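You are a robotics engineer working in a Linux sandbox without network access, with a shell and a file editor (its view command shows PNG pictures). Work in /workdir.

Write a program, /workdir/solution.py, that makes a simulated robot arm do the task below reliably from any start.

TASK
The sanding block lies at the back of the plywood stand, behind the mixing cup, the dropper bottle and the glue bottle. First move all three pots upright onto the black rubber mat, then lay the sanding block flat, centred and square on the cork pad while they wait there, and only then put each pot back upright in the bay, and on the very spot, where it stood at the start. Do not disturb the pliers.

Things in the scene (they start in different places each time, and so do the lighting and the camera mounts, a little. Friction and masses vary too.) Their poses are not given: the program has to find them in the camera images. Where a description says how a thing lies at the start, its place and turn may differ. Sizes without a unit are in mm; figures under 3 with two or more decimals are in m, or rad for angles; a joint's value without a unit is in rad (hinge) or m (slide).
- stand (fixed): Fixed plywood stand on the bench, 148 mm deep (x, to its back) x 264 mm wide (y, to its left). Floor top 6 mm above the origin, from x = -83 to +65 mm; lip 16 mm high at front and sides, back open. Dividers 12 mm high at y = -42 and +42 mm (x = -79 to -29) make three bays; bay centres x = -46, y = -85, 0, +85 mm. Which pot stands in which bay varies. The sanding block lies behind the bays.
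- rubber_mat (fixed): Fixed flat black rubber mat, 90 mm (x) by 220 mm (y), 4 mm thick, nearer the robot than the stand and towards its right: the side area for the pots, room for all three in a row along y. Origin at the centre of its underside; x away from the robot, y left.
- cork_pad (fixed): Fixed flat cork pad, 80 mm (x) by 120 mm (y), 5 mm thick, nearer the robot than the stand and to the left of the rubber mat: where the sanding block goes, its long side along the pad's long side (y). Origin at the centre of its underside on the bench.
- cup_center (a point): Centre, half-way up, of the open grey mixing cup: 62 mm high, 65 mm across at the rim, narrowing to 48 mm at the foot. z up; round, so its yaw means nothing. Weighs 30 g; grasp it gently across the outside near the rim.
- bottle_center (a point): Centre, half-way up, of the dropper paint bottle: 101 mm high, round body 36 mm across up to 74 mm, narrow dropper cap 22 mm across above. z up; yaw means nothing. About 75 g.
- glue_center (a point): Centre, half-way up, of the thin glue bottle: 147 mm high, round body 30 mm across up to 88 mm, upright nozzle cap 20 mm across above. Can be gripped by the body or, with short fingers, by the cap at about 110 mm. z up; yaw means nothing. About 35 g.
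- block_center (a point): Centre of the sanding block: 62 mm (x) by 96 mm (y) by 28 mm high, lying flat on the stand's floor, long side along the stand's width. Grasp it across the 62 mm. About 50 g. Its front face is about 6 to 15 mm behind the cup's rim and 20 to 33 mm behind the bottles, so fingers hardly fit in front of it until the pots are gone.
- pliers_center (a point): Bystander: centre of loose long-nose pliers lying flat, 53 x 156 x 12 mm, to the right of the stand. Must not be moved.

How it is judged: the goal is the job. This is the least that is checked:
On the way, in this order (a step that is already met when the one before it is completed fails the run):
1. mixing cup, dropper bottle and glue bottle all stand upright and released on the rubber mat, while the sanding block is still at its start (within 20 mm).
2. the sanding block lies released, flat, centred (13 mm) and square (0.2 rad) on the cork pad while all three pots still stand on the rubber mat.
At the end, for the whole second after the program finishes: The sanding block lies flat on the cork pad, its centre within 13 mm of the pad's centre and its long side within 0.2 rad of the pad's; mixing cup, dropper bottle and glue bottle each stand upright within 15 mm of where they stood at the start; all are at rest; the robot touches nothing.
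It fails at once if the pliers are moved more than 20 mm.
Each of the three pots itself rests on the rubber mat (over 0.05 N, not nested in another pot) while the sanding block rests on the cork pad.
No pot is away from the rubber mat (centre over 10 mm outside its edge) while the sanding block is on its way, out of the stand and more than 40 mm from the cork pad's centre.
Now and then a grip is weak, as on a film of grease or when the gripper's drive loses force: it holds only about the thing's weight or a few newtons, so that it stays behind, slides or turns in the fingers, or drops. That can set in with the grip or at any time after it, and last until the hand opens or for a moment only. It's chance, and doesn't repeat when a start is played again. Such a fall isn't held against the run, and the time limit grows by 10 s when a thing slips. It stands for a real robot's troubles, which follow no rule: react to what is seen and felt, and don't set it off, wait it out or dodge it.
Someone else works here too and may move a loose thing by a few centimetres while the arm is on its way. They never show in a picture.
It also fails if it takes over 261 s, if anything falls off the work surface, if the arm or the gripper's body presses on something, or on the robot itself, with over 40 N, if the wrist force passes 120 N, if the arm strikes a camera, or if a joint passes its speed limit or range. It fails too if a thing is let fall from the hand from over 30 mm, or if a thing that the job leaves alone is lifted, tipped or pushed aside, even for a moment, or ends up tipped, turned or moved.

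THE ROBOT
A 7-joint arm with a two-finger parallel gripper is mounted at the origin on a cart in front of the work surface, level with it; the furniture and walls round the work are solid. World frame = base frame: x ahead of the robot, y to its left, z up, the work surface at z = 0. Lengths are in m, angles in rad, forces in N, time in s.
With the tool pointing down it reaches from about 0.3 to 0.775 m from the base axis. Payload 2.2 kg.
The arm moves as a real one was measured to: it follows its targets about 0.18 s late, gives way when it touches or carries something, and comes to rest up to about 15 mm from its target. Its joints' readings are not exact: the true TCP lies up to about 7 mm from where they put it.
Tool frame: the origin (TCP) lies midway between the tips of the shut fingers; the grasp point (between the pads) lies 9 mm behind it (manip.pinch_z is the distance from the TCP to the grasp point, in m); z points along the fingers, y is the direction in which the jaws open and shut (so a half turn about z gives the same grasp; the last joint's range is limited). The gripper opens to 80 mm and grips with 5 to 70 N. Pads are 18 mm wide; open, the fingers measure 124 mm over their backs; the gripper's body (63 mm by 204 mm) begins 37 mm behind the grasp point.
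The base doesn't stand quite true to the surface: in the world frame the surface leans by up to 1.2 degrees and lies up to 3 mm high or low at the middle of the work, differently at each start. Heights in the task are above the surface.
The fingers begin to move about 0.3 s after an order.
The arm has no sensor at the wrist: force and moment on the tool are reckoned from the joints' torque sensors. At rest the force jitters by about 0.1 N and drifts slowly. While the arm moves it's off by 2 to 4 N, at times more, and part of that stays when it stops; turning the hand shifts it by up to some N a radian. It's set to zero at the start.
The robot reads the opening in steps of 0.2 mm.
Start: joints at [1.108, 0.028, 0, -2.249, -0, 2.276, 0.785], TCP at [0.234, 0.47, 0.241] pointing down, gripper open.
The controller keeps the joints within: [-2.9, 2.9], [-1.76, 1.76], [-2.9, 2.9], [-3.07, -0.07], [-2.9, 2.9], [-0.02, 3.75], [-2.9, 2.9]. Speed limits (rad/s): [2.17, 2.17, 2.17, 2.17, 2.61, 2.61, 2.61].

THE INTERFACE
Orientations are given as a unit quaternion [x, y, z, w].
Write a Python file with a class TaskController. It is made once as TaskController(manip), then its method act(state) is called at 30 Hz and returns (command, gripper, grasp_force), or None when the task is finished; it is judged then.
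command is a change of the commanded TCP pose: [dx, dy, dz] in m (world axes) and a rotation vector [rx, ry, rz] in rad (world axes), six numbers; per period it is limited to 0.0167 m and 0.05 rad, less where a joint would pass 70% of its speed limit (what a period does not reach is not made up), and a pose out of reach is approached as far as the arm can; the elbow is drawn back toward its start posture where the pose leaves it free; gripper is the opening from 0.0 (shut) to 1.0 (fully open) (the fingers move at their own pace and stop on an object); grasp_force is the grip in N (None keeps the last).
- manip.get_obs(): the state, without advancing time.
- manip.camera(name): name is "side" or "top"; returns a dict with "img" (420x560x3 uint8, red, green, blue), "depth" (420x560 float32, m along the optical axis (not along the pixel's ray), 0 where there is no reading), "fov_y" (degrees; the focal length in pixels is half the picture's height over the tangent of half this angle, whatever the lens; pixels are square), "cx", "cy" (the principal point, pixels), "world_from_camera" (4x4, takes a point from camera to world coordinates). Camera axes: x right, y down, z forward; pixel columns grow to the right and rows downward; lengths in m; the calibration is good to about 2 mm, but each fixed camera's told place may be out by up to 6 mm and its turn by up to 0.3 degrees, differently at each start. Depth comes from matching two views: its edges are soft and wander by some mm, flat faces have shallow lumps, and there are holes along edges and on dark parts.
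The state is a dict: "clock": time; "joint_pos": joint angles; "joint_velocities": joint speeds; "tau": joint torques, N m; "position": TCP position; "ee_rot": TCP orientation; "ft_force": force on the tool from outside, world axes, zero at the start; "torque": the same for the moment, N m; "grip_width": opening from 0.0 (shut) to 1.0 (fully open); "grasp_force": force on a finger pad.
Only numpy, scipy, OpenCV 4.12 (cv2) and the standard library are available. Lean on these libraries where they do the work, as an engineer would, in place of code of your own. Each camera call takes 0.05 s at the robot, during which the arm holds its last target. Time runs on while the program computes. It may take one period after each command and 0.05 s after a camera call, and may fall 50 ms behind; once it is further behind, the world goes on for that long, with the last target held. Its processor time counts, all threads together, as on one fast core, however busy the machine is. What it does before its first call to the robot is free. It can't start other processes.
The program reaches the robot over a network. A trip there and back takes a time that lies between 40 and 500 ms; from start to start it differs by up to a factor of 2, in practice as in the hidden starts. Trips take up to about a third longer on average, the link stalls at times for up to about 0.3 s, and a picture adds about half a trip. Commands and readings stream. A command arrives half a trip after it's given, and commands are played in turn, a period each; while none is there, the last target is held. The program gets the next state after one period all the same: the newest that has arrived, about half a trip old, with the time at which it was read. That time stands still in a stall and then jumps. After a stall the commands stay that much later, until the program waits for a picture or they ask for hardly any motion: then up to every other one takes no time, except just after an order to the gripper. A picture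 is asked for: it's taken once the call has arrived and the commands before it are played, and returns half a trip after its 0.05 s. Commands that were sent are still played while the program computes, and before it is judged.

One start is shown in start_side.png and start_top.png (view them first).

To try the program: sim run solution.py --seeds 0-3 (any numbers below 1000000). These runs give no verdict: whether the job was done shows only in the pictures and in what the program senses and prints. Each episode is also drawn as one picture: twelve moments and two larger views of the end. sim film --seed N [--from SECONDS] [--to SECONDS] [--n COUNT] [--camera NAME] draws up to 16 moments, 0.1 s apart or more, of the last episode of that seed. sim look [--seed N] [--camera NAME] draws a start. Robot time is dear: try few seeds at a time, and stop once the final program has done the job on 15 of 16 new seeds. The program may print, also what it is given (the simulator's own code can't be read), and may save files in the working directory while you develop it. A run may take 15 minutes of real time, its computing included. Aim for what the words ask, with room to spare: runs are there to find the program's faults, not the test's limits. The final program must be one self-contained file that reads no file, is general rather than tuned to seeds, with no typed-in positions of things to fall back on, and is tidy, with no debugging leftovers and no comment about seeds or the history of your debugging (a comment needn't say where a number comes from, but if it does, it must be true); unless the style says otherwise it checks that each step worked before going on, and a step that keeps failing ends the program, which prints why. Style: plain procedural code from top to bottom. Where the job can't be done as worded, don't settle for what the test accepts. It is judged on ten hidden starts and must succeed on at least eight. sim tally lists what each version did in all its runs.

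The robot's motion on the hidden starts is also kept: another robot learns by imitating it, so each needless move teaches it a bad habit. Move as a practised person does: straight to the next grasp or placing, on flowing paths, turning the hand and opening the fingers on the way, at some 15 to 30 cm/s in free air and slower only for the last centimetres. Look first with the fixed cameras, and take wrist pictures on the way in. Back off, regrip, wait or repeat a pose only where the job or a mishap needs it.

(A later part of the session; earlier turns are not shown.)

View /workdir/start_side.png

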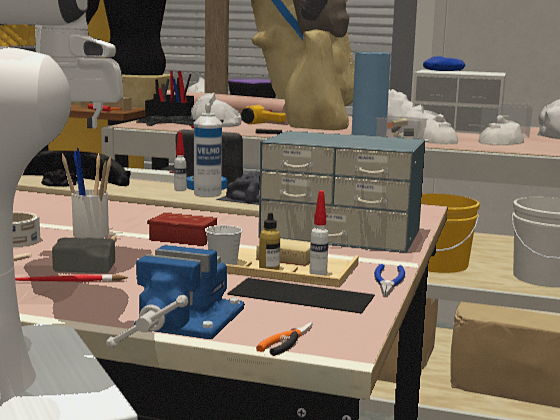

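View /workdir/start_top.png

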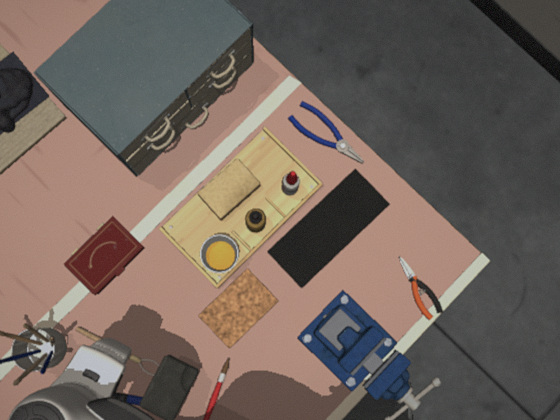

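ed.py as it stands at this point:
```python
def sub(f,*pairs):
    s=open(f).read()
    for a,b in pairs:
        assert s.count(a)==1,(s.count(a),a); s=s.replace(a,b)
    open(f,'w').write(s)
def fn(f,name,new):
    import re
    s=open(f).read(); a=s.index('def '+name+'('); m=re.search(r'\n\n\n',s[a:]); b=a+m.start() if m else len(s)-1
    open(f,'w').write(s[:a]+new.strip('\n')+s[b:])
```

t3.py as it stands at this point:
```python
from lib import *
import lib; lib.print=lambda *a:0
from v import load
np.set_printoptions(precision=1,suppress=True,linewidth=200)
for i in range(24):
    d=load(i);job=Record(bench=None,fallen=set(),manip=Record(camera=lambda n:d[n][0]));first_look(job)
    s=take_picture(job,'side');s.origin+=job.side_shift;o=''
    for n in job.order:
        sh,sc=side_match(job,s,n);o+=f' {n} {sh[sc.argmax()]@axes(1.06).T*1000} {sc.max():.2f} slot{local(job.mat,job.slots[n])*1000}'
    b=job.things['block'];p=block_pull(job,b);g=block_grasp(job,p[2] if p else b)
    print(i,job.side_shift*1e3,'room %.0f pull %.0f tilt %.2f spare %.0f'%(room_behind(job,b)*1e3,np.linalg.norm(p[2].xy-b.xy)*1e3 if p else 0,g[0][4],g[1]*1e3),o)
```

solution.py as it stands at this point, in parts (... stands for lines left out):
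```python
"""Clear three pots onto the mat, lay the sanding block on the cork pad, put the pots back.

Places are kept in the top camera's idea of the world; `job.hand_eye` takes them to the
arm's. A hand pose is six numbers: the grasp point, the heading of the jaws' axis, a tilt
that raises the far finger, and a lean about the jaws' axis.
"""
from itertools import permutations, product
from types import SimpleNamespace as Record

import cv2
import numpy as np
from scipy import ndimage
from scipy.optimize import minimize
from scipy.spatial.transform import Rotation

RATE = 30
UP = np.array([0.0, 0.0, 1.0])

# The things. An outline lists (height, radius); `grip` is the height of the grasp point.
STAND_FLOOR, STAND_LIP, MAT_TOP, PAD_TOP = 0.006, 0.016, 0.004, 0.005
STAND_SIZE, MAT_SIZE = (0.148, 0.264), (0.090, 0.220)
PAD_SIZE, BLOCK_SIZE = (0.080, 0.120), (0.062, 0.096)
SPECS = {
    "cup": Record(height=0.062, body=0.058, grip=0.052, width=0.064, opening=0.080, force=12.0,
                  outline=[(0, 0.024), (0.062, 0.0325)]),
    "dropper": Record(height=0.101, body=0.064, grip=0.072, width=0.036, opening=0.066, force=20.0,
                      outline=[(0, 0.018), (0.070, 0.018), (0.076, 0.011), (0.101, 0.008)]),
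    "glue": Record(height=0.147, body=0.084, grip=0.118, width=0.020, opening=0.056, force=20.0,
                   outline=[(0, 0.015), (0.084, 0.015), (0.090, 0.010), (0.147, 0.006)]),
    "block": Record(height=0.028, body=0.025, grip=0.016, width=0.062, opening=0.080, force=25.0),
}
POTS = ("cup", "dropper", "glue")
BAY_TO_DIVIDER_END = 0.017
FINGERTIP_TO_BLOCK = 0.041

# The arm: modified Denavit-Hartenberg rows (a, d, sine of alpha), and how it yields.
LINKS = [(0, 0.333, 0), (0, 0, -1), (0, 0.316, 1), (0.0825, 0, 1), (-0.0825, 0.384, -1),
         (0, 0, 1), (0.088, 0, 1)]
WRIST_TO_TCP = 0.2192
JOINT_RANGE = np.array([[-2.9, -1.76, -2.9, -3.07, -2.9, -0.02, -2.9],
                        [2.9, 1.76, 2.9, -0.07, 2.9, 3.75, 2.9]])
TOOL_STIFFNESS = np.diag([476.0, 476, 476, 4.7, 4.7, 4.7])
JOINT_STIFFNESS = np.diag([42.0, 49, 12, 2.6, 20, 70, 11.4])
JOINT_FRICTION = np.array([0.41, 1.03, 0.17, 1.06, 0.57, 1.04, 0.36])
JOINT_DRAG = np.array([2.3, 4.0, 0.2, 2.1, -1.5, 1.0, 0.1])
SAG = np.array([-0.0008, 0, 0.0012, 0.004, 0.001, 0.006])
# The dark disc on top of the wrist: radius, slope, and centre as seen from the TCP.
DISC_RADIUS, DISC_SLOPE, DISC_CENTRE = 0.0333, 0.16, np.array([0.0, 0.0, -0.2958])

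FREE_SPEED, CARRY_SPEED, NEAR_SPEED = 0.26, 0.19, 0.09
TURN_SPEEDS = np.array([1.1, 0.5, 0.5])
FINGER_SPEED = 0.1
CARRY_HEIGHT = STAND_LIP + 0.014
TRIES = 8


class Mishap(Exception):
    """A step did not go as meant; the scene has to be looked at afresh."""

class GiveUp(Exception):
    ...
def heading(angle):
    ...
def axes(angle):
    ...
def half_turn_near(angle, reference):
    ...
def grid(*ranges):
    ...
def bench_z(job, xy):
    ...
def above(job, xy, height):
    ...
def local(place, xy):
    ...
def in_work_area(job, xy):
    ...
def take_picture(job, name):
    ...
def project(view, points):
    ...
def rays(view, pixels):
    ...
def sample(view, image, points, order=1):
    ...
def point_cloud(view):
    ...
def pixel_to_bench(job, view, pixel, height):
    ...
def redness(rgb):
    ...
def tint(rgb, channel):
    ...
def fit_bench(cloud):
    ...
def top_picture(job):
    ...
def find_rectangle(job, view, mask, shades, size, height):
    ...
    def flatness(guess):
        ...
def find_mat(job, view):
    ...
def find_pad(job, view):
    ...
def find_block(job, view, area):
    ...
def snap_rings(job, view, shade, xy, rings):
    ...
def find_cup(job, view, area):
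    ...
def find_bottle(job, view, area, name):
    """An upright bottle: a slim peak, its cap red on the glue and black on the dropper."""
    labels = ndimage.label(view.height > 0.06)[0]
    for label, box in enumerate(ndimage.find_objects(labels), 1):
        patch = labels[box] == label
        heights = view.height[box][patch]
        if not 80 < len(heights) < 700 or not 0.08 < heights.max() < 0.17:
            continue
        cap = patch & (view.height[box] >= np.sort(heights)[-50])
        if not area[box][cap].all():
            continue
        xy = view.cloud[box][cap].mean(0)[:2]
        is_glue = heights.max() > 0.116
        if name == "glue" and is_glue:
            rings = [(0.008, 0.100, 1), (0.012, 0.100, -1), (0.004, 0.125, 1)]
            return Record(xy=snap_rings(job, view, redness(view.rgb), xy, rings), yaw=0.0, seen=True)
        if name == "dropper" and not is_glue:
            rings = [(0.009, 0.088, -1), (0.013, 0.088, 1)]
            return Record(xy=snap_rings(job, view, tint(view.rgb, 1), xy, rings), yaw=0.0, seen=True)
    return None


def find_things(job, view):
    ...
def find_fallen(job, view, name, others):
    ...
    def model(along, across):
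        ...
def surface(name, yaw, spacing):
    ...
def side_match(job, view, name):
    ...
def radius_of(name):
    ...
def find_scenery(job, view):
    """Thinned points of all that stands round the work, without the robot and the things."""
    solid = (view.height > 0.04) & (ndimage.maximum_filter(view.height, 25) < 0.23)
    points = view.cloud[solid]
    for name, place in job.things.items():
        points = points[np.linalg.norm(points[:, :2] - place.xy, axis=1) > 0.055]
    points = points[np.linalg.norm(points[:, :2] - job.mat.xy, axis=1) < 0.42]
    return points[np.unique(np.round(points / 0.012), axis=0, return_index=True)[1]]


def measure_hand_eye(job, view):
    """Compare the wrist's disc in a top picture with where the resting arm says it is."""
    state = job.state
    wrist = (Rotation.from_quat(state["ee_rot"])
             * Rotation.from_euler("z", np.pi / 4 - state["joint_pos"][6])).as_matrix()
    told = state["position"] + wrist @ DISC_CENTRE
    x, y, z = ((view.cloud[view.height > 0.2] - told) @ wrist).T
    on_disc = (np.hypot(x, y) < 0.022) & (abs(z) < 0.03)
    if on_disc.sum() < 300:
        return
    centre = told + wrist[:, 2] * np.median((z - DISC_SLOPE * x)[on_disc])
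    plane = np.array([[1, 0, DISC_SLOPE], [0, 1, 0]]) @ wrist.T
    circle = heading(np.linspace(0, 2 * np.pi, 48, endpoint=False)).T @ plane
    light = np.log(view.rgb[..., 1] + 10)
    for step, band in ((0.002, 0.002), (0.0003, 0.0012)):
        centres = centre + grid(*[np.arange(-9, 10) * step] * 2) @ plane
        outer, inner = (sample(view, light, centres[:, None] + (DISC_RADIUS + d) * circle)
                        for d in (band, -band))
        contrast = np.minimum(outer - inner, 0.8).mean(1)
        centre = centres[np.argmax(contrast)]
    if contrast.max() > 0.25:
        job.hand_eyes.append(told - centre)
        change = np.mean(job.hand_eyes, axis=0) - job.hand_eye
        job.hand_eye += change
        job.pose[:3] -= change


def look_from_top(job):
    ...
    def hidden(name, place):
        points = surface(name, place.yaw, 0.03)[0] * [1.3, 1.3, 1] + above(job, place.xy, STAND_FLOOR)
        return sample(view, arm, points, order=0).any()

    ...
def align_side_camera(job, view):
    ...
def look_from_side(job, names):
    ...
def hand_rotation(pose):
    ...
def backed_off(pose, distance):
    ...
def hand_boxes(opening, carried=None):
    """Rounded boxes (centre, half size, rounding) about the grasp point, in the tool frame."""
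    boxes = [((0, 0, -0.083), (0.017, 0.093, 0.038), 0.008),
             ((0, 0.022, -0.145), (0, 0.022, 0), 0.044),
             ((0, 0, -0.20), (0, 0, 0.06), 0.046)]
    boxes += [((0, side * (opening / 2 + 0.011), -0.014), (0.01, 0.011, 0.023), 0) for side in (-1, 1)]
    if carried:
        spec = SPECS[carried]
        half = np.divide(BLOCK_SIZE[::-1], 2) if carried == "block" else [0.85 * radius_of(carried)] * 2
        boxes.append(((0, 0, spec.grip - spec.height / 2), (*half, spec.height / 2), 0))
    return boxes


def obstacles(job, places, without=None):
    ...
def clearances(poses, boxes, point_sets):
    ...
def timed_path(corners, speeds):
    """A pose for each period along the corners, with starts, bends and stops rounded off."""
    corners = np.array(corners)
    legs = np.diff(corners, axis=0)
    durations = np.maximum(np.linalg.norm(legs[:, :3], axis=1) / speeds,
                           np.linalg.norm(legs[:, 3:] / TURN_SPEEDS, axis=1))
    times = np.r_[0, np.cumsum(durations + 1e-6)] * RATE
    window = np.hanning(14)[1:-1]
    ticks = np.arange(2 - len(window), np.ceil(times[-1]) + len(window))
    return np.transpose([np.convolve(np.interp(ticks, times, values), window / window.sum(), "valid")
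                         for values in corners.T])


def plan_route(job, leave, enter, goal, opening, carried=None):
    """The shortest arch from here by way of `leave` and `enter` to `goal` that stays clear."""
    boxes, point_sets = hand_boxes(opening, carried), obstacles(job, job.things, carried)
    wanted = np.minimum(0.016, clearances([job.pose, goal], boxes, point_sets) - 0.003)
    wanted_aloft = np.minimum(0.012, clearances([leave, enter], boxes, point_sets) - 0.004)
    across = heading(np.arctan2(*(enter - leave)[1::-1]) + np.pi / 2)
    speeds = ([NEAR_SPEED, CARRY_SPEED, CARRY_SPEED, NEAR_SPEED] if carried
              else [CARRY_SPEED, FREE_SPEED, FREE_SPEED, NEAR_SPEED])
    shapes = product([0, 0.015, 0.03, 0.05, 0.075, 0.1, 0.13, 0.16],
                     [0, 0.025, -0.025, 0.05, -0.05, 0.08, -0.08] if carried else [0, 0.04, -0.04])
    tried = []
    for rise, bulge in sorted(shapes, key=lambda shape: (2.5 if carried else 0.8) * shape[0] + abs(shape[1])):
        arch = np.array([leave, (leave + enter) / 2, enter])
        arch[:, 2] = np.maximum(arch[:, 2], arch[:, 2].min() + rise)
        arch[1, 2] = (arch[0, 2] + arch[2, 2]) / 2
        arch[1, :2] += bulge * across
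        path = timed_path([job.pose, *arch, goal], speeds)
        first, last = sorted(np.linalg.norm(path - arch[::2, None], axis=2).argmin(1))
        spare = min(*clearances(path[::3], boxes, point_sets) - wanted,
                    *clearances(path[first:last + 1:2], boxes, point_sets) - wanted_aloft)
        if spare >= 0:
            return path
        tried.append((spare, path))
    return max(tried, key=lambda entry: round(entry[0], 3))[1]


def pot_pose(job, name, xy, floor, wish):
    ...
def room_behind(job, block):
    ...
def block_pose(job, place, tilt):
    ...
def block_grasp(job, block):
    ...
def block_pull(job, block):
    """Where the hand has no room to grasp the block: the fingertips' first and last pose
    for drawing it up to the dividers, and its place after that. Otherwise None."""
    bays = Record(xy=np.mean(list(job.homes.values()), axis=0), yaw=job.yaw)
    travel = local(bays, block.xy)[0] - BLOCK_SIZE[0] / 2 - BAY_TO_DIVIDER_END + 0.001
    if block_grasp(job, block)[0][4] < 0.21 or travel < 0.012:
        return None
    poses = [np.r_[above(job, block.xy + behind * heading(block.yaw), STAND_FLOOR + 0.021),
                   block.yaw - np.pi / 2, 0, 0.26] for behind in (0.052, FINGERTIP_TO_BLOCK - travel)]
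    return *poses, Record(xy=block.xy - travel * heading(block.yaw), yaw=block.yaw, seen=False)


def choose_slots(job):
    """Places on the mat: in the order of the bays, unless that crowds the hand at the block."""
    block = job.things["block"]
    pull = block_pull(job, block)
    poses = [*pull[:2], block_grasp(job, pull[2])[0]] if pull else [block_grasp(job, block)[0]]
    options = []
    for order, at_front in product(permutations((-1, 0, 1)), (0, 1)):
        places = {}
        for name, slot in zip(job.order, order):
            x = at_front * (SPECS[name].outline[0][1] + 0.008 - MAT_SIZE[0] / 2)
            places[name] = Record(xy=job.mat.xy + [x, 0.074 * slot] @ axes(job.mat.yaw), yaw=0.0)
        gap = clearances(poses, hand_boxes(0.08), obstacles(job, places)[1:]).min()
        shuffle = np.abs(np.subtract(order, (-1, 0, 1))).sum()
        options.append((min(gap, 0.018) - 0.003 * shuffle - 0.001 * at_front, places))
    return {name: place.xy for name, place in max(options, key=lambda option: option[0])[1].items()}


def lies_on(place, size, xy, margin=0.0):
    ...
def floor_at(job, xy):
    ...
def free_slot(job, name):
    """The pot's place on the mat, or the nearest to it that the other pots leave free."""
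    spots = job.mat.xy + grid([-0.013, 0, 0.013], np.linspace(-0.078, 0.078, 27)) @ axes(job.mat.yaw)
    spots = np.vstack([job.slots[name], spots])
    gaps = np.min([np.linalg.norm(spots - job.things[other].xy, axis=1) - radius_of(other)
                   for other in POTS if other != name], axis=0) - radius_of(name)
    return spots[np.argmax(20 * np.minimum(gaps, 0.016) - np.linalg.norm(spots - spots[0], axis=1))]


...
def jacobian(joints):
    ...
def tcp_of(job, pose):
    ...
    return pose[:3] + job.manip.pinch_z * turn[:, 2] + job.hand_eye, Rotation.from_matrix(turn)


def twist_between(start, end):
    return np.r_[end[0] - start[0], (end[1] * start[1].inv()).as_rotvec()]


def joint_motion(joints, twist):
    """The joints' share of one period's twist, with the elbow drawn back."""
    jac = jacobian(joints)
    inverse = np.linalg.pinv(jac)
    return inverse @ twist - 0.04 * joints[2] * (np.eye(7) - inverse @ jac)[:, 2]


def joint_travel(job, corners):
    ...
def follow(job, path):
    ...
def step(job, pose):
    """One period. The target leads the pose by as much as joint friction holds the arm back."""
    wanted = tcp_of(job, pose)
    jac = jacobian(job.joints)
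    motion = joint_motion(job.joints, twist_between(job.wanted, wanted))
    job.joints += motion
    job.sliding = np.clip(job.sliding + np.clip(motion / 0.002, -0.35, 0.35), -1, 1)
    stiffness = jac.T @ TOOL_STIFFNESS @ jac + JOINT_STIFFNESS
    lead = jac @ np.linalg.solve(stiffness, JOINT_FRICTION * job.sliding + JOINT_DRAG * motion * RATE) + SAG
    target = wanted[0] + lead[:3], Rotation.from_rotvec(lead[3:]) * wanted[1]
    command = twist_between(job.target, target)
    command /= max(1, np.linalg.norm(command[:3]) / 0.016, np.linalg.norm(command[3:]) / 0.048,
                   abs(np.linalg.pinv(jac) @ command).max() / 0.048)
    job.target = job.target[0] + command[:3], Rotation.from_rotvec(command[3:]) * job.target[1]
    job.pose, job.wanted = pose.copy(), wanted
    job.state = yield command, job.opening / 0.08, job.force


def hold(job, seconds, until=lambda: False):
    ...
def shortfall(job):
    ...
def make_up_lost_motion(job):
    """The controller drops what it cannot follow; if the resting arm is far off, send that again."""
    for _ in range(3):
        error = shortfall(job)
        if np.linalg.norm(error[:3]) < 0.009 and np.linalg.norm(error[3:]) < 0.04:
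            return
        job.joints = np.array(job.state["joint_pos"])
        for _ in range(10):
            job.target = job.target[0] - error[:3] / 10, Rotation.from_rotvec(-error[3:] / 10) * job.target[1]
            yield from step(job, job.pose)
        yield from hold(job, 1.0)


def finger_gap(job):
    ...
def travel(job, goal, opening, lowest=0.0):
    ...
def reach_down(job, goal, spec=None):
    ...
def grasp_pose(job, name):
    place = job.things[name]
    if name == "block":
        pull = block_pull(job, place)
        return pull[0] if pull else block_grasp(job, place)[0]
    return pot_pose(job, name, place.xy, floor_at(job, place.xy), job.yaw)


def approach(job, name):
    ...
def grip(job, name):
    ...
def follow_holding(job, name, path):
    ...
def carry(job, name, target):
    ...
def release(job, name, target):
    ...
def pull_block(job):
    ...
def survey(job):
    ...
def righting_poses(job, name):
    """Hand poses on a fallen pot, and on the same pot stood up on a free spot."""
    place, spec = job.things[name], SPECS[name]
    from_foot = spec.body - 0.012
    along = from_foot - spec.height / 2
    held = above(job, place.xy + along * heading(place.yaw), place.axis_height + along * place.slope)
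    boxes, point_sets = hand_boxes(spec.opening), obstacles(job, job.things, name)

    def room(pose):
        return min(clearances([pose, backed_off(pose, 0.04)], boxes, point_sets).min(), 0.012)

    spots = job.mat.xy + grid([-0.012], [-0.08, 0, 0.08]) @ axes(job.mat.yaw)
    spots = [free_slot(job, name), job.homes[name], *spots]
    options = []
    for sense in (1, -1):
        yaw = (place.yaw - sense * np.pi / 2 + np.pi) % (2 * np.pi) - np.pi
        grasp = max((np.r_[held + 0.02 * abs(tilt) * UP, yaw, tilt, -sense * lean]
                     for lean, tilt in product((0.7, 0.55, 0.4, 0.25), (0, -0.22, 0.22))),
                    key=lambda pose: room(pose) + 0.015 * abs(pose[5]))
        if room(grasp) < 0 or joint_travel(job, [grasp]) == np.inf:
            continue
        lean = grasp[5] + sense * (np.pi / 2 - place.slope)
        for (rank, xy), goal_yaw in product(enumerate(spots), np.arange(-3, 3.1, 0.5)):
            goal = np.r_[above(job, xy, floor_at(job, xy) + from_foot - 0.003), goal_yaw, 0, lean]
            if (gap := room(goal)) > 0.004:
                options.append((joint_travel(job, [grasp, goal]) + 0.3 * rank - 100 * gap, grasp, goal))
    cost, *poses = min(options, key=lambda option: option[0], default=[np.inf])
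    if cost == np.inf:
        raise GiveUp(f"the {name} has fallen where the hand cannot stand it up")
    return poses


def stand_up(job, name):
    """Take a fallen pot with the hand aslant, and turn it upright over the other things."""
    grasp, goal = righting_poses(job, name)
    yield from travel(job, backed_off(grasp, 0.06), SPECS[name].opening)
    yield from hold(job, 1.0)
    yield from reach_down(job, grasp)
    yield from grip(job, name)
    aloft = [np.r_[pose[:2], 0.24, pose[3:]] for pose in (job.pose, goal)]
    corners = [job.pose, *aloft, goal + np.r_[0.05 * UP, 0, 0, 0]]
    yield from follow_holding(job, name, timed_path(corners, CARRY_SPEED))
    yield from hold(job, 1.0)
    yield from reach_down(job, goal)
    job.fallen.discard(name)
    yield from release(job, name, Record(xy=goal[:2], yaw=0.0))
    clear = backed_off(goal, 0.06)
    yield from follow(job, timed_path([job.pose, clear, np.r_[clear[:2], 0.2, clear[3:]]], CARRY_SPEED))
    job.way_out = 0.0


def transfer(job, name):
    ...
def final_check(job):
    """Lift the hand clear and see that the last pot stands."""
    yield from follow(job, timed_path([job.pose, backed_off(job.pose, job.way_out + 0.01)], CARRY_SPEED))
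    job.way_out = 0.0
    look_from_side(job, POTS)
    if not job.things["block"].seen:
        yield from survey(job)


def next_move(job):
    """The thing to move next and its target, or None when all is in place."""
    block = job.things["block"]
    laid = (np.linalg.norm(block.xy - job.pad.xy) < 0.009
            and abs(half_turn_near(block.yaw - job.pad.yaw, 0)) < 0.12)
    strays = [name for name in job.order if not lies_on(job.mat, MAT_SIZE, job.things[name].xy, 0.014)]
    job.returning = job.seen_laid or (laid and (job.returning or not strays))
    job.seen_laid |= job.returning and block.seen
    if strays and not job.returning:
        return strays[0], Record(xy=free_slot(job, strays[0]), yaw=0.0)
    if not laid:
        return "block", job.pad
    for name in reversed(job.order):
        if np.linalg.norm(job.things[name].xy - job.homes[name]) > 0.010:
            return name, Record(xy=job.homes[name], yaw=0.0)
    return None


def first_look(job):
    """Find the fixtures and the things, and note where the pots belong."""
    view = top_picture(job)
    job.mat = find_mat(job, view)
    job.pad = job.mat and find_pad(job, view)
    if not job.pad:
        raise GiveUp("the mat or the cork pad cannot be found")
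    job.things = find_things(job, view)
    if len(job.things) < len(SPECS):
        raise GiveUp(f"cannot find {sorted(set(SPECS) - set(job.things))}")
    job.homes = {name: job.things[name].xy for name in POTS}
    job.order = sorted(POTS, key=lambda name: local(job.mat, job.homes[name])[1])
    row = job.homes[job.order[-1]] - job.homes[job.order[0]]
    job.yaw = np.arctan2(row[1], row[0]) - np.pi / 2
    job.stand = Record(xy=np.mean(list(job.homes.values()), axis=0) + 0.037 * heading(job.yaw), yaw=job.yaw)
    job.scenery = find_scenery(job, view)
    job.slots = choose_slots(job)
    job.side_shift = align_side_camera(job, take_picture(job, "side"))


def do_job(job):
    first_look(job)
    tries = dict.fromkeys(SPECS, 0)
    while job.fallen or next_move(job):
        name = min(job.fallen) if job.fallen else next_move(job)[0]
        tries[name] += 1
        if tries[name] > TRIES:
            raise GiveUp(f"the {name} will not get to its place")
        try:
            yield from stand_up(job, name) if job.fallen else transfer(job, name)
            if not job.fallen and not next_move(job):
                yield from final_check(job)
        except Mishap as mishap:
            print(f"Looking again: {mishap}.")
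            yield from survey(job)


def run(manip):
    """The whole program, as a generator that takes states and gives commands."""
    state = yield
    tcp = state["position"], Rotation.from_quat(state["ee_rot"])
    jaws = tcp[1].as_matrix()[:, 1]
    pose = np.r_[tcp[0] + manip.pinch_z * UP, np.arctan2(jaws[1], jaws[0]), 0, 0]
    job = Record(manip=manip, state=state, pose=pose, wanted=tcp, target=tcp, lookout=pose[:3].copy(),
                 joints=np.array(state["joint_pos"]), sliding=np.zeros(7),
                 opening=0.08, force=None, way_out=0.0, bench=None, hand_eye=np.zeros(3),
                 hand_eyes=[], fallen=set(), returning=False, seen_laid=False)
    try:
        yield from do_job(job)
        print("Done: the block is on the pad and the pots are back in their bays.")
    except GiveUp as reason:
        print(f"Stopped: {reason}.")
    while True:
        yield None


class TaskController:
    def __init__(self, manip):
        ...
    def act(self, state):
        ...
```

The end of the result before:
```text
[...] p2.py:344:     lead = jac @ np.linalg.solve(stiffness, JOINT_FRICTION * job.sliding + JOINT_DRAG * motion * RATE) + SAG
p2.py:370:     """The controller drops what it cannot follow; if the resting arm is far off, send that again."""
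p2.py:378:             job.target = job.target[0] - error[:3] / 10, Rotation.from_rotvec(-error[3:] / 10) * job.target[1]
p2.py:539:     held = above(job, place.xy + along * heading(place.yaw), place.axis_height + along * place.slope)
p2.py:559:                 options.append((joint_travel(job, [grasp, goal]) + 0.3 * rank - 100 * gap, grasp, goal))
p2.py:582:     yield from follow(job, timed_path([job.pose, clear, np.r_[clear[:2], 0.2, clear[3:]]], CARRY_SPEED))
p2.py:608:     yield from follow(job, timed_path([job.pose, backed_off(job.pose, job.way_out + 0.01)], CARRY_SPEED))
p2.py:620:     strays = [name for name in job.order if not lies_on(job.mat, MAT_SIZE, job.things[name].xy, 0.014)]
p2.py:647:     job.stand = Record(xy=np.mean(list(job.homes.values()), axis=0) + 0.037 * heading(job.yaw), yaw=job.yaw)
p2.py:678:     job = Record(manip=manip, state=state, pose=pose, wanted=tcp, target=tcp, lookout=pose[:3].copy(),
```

```bash
cd /workdir; python3 - <<'E'
from ed import *
sub('p1.py',("""        is_glue = heights.max() > 0.116
        if name == "glue" and is_glue:
            rings = [(0.008, 0.100, 1), (0.012, 0.100, -1), (0.004, 0.125, 1)]
            return Record(xy=snap_rings(job, view, redness(view.rgb), xy, rings), yaw=0.0, seen=True)
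        if name == "dropper" and not is_glue:
            rings = [(0.009, 0.088, -1), (0.013, 0.088, 1)]
            return Record(xy=snap_rings(job, view, tint(view.rgb, 1), xy, rings), yaw=0.0, seen=True)
""","""        if (heights.max() > 0.116) != (name == "glue"):
            continue
        if name == "glue":
            shade = redness(view.rgb)
            rings = [(0.008, 0.100, 1), (0.012, 0.100, -1), (0.004, 0.125, 1)]
        else:
            shade = tint(view.rgb, 1)
            rings = [(0.009, 0.088, -1), (0.013, 0.088, 1)]
        return Record(xy=snap_rings(job, view, shade, xy, rings), yaw=0.0, seen=True)
"""),("# The things. An outline lists (height, radius); `grip` is the height of the grasp point.","# The things. `body` is the height of the wide part, `grip` that of the grasp point, `width`\n# what the fingers shut on, `opening` their gap on the way in; an outline lists (height, radius)."),
("FINGERTIP_TO_BLOCK = 0.041","FINGERTIP_TO_BLOCK = 0.041  # grasp point to the block's centre while the fingertips pull it"),
("CARRY_HEIGHT = STAND_LIP + 0.014","CARRY_HEIGHT = STAND_LIP + 0.014  # of a carried thing's foot"))
sub('p2.py',
("        points = surface(name, place.yaw, 0.03)[0] * [1.3, 1.3, 1] + above(job, place.xy, STAND_FLOOR)\n        return sample(view, arm, points, order=0).any()","        points = surface(name, place.yaw, 0.03)[0] * [1.3, 1.3, 1]\n        return sample(view, arm, points + above(job, place.xy, STAND_FLOOR), order=0).any()"),
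("    for name, place in job.things.items():\n        points = points[","    for place in job.things.values():\n        points = points["),
("for step, band in","for spacing, band in"),("np.arange(-9, 10) * step]","np.arange(-9, 10) * spacing]"),
("0.023), 0) for side in (-1, 1)]","0.023), 0)\n              for side in (-1, 1)]"),
("""half = np.divide(BLOCK_SIZE[::-1], 2) if carried == "block" else [0.85 * radius_of(carried)] * 2""","""half = (np.divide(BLOCK_SIZE[::-1], 2) if carried == "block"
                else [0.85 * radius_of(carried)] * 2)"""),
("    ticks = np.arange(2 -","    window /= window.sum()\n    ticks = np.arange(2 -"),("window / window.sum(), ","window, "),
("    tried = []\n    for rise, bulge in sorted(shapes, key=lambda shape: (2.5 if carried else 0.8) * shape[0]","    rise_cost, tried = 2.5 if carried else 0.8, []\n    for rise, bulge in sorted(shapes, key=lambda shape: rise_cost * shape[0]"),
("    travel = local(bays","    run_up = local(bays"),("or travel < 0.012","or run_up < 0.012"),("0, 0.26] for behind in (0.052, FINGERTIP_TO_BLOCK - travel)]","0, 0.26]\n             for behind in (0.052, FINGERTIP_TO_BLOCK - run_up)]"),("block.xy - travel * heading","block.xy - run_up * heading"),
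("    spots = job.mat.xy + grid([-0.013, 0, 0.013], np.linspace(-0.078, 0.078, 27)) @ axes(job.mat.yaw)\n    spots = np.vstack([job.slots[name], spots])","    on_mat = grid([-0.013, 0, 0.013], np.linspace(-0.078, 0.078, 27))\n    spots = np.vstack([job.slots[name], job.mat.xy + on_mat @ axes(job.mat.yaw)])"),
("    lead = jac @ np.linalg.solve(stiffness, JOINT_FRICTION * job.sliding + JOINT_DRAG * motion * RATE) + SAG","    resistance = JOINT_FRICTION * job.sliding + JOINT_DRAG * motion * RATE\n    lead = jac @ np.linalg.solve(stiffness, resistance) + SAG"),
("    target = wanted[0] + lead[:3], Rotation.from_rotvec(lead[3:]) * wanted[1]\n    command = twist_between(job.target, target)","    command = twist_between(job.target, twisted(wanted, lead))"),
("job.target[0] + command[:3], Rotation.from_rotvec(command[3:]) * job.target[1]","twisted(job.target, command)"),
("job.target[0] - error[:3] / 10, Rotation.from_rotvec(-error[3:] / 10) * job.target[1]","twisted(job.target, -error / 10)"),
("def joint_motion(","def twisted(tcp, twist):\n    return tcp[0] + twist[:3], Rotation.from_rotvec(twist[3:]) * tcp[1]\n\n\ndef joint_motion("),
("The controller drops what it cannot follow; if the resting arm is far off, send that again.","The controller drops what it cannot follow; send that again if the arm rests far off."),
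("    held = above(job, place.xy + along * heading(place.yaw), place.axis_height + along * place.slope)","    held = above(job, place.xy + along * heading(place.yaw),\n                 place.axis_height + along * place.slope)"),
("                options.append((joint_travel(job, [grasp, goal]) + 0.3 * rank - 100 * gap, grasp, goal))","                cost = joint_travel(job, [grasp, goal]) + 0.3 * rank - 100 * gap\n                options.append((cost, grasp, goal))"),
("    yield from follow(job, timed_path([job.pose, clear, np.r_[clear[:2], 0.2, clear[3:]]], CARRY_SPEED))","    corners = [job.pose, clear, np.r_[clear[:2], 0.2, clear[3:]]]\n    yield from follow(job, timed_path(corners, CARRY_SPEED))"),
("    yield from follow(job, timed_path([job.pose, backed_off(job.pose, job.way_out + 0.01)], CARRY_SPEED))","    clear = backed_off(job.pose, job.way_out + 0.01)\n    yield from follow(job, timed_path([job.pose, clear], CARRY_SPEED))"),
("job.order if not lies_on(","job.order\n              if not lies_on("),
("    job.stand = Record(xy=np.mean(list(job.homes.values()), axis=0) + 0.037 * heading(job.yaw), yaw=job.yaw)","    job.bays = Record(xy=np.mean(list(job.homes.values()), axis=0), yaw=job.yaw)\n    job.stand = Record(xy=job.bays.xy + BAY_TO_STAND_MIDDLE * heading(job.yaw), yaw=job.yaw)"),
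("    bays = Record(xy=np.mean(list(job.homes.values()), axis=0), yaw=job.yaw)\n    run_up = local(bays,","    run_up = local(job.bays,"),
("""target=tcp, lookout=pose[:3].copy(),
                 joints=""","""target=tcp,
                 lookout=pose[:3].copy(), joints="""),
("""        pull = block_pull(job, place)
        return pull[0] if pull else block_grasp(job, place)[0]
""","""        if pull := block_pull(job, place):
            return pull[0]
        pose, spare = block_grasp(job, place)
        if spare < -0.01:
            raise GiveUp("the block lies too near the furniture for the hand")
        return pose
"""),
("def do_job(job):\n",'def do_job(job):\n    """Look, then do whatever is next until everything is in place."""\n'),
("""        print("Done: the block is on the pad and the pots are back in their bays.")""","""        block = job.things["block"]
        print(f"Done: the pots are back, and the block lies "
              f"{1000 * np.linalg.norm(block.xy - job.pad.xy):.0f} mm and "
              f"{abs(half_turn_near(block.yaw - job.pad.yaw, 0)):.2f} rad off the pad's centre.")"""),
("import permutations","import permutations") if 0 else ('print(f"Done: the pots','print("Done: the pots'))
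E
cat p1.py p2.py > lib.py; cat p1.py p2.py | grep -v '#DBG' > solution.py; awk 'length>100' solution.py; grep -n -e 'print(' -e free_force solution.py; python3 t3.py | wc -l && sim run solution.py --seeds 200-203
```

```text
1052:            print(f"Looking again: {mishap}.")
1069:        print("Done: the pots are back, and the block lies "
1073:        print(f"Stopped: {reason}.")
0
seed 200: stopped at 0.62 s: the program stopped with an error, or used up its computing time (0.62 s)
  peaks (forces smoothed over 0.04 s; joint_speed as a share of its limit): {'wrist_N': 0.04, 'joint_speed': 0.0}
  printed:
    Traceback (most recent call last):
      File "/workdir/solution.py", line 1084, in act
        return self.program.send(state)
               ~~~~~~~~~~~~~~~~~^^^^^^^
      File "/workdir/solution.py", line 1067, in run
        yield from do_job(job)
      File "/workdir/solution.py", line 1040, in do_job
        first_look(job)
        ~~~~~~~~~~^^^^^
      File "/workdir/solution.py", line 1032, in first_look
        job.stand = Record(xy=job.bays.xy + BAY_TO_STAND_MIDDLE * heading(job.yaw), yaw=job.yaw)
                                            ^^^^^^^^^^^^^^^^^^^
    NameError: name 'BAY_TO_STAND_MIDDLE' is not defined
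seed 201: stopped at 0.57 s: the program stopped with an error, or used up its computing time (0.57 s)
  peaks (forces smoothed over 0.04 s; joint_speed as a share of its limit): {'wrist_N': 0.05, 'joint_speed': 0.0}
  printed:
    Traceback (most recent call last):
      File "/workdir/solution.py", line 1084, in act
        return self.program.send(state)
               ~~~~~~~~~~~~~~~~~^^^^^^^
      File "/workdir/solution.py", line 1067, in run
        yield from do_job(job)
      File "/workdir/solution.py", line 1040, in do_job
        first_look(job)
        ~~~~~~~~~~^^^^^
      File "/workdir/solution.py", line 1032, in first_look
        job.stand = Record(xy=job.bays.xy + BAY_TO_STAND_MIDDLE * heading(job.yaw), yaw=job.yaw)
                                            ^^^^^^^^^^^^^^^^^^^
    NameError: name 'BAY_TO_STAND_MIDDLE' is not defined
seed 202: stopped at 0.81 s: the program stopped with an error, or used up its computing time (0.81 s)
  peaks (forces smoothed over 0.04 s; joint_speed as a share of its limit): {'wrist_N': 0.04, 'joint_speed': 0.0}
  printed:
    Traceback (most recent call last):
      File "/workdir/solution.py", line 1084, in act
        return self.program.send(state)
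               ~~~~~~~~~~~~~~~~~^^^^^^^
      File "/workdir/solution.py", line 1067, in run
        yield from do_job(job)
      File "/workdir/solution.py", line 1040, in do_job
        first_look(job)
        ~~~~~~~~~~^^^^^
      File "/workdir/solution.py", line 1032, in first_look
        job.stand = Record(xy=job.bays.xy + BAY_TO_STAND_MIDDLE * heading(job.yaw), yaw=job.yaw)
                                            ^^^^^^^^^^^^^^^^^^^
    NameError: name 'BAY_TO_STAND_MIDDLE' is not defined
seed 203: stopped at 0.66 s: the program stopped with an error, or used up its computing time (0.66 s)
  peaks (forces smoothed over 0.04 s; joint_speed as a share of its limit): {'wrist_N': 0.05, 'joint_speed': 0.0}
  printed:
    Traceback (most recent call last):
      File "/workdir/solution.py", line 1084, in act
        return self.program.send(state)
               ~~~~~~~~~~~~~~~~~^^^^^^^
      File "/workdir/solution.py", line 1067, in run
        yield from do_job(job)
      File "/workdir/solution.py", line 1040, in do_job
        first_look(job)
        ~~~~~~~~~~^^^^^
      File "/workdir/solution.py", line 1032, in first_look
        job.stand = Record(xy=job.bays.xy + BAY_TO_STAND_MIDDLE * heading(job.yaw), yaw=job.yaw)
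                                            ^^^^^^^^^^^^^^^^^^^
    NameError: name 'BAY_TO_STAND_MIDDLE' is not defined
4 run
Traceback (most recent call last):
  File "/workdir/t3.py", line 6, in <module>
    d=load(i);job=Record(bench=None,fallen=set(),manip=Record(camera=lambda n:d[n][0]));first_look(job)
                                                                                        ~~~~~~~~~~^^^^^
  File "/workdir/lib.py", line 1048, in first_look
    job.stand = Record(xy=job.bays.xy + BAY_TO_STAND_MIDDLE * heading(job.yaw), yaw=job.yaw)
                                        ^^^^^^^^^^^^^^^^^^^
NameError: name 'BAY_TO_STAND_MIDDLE' is not defined
```

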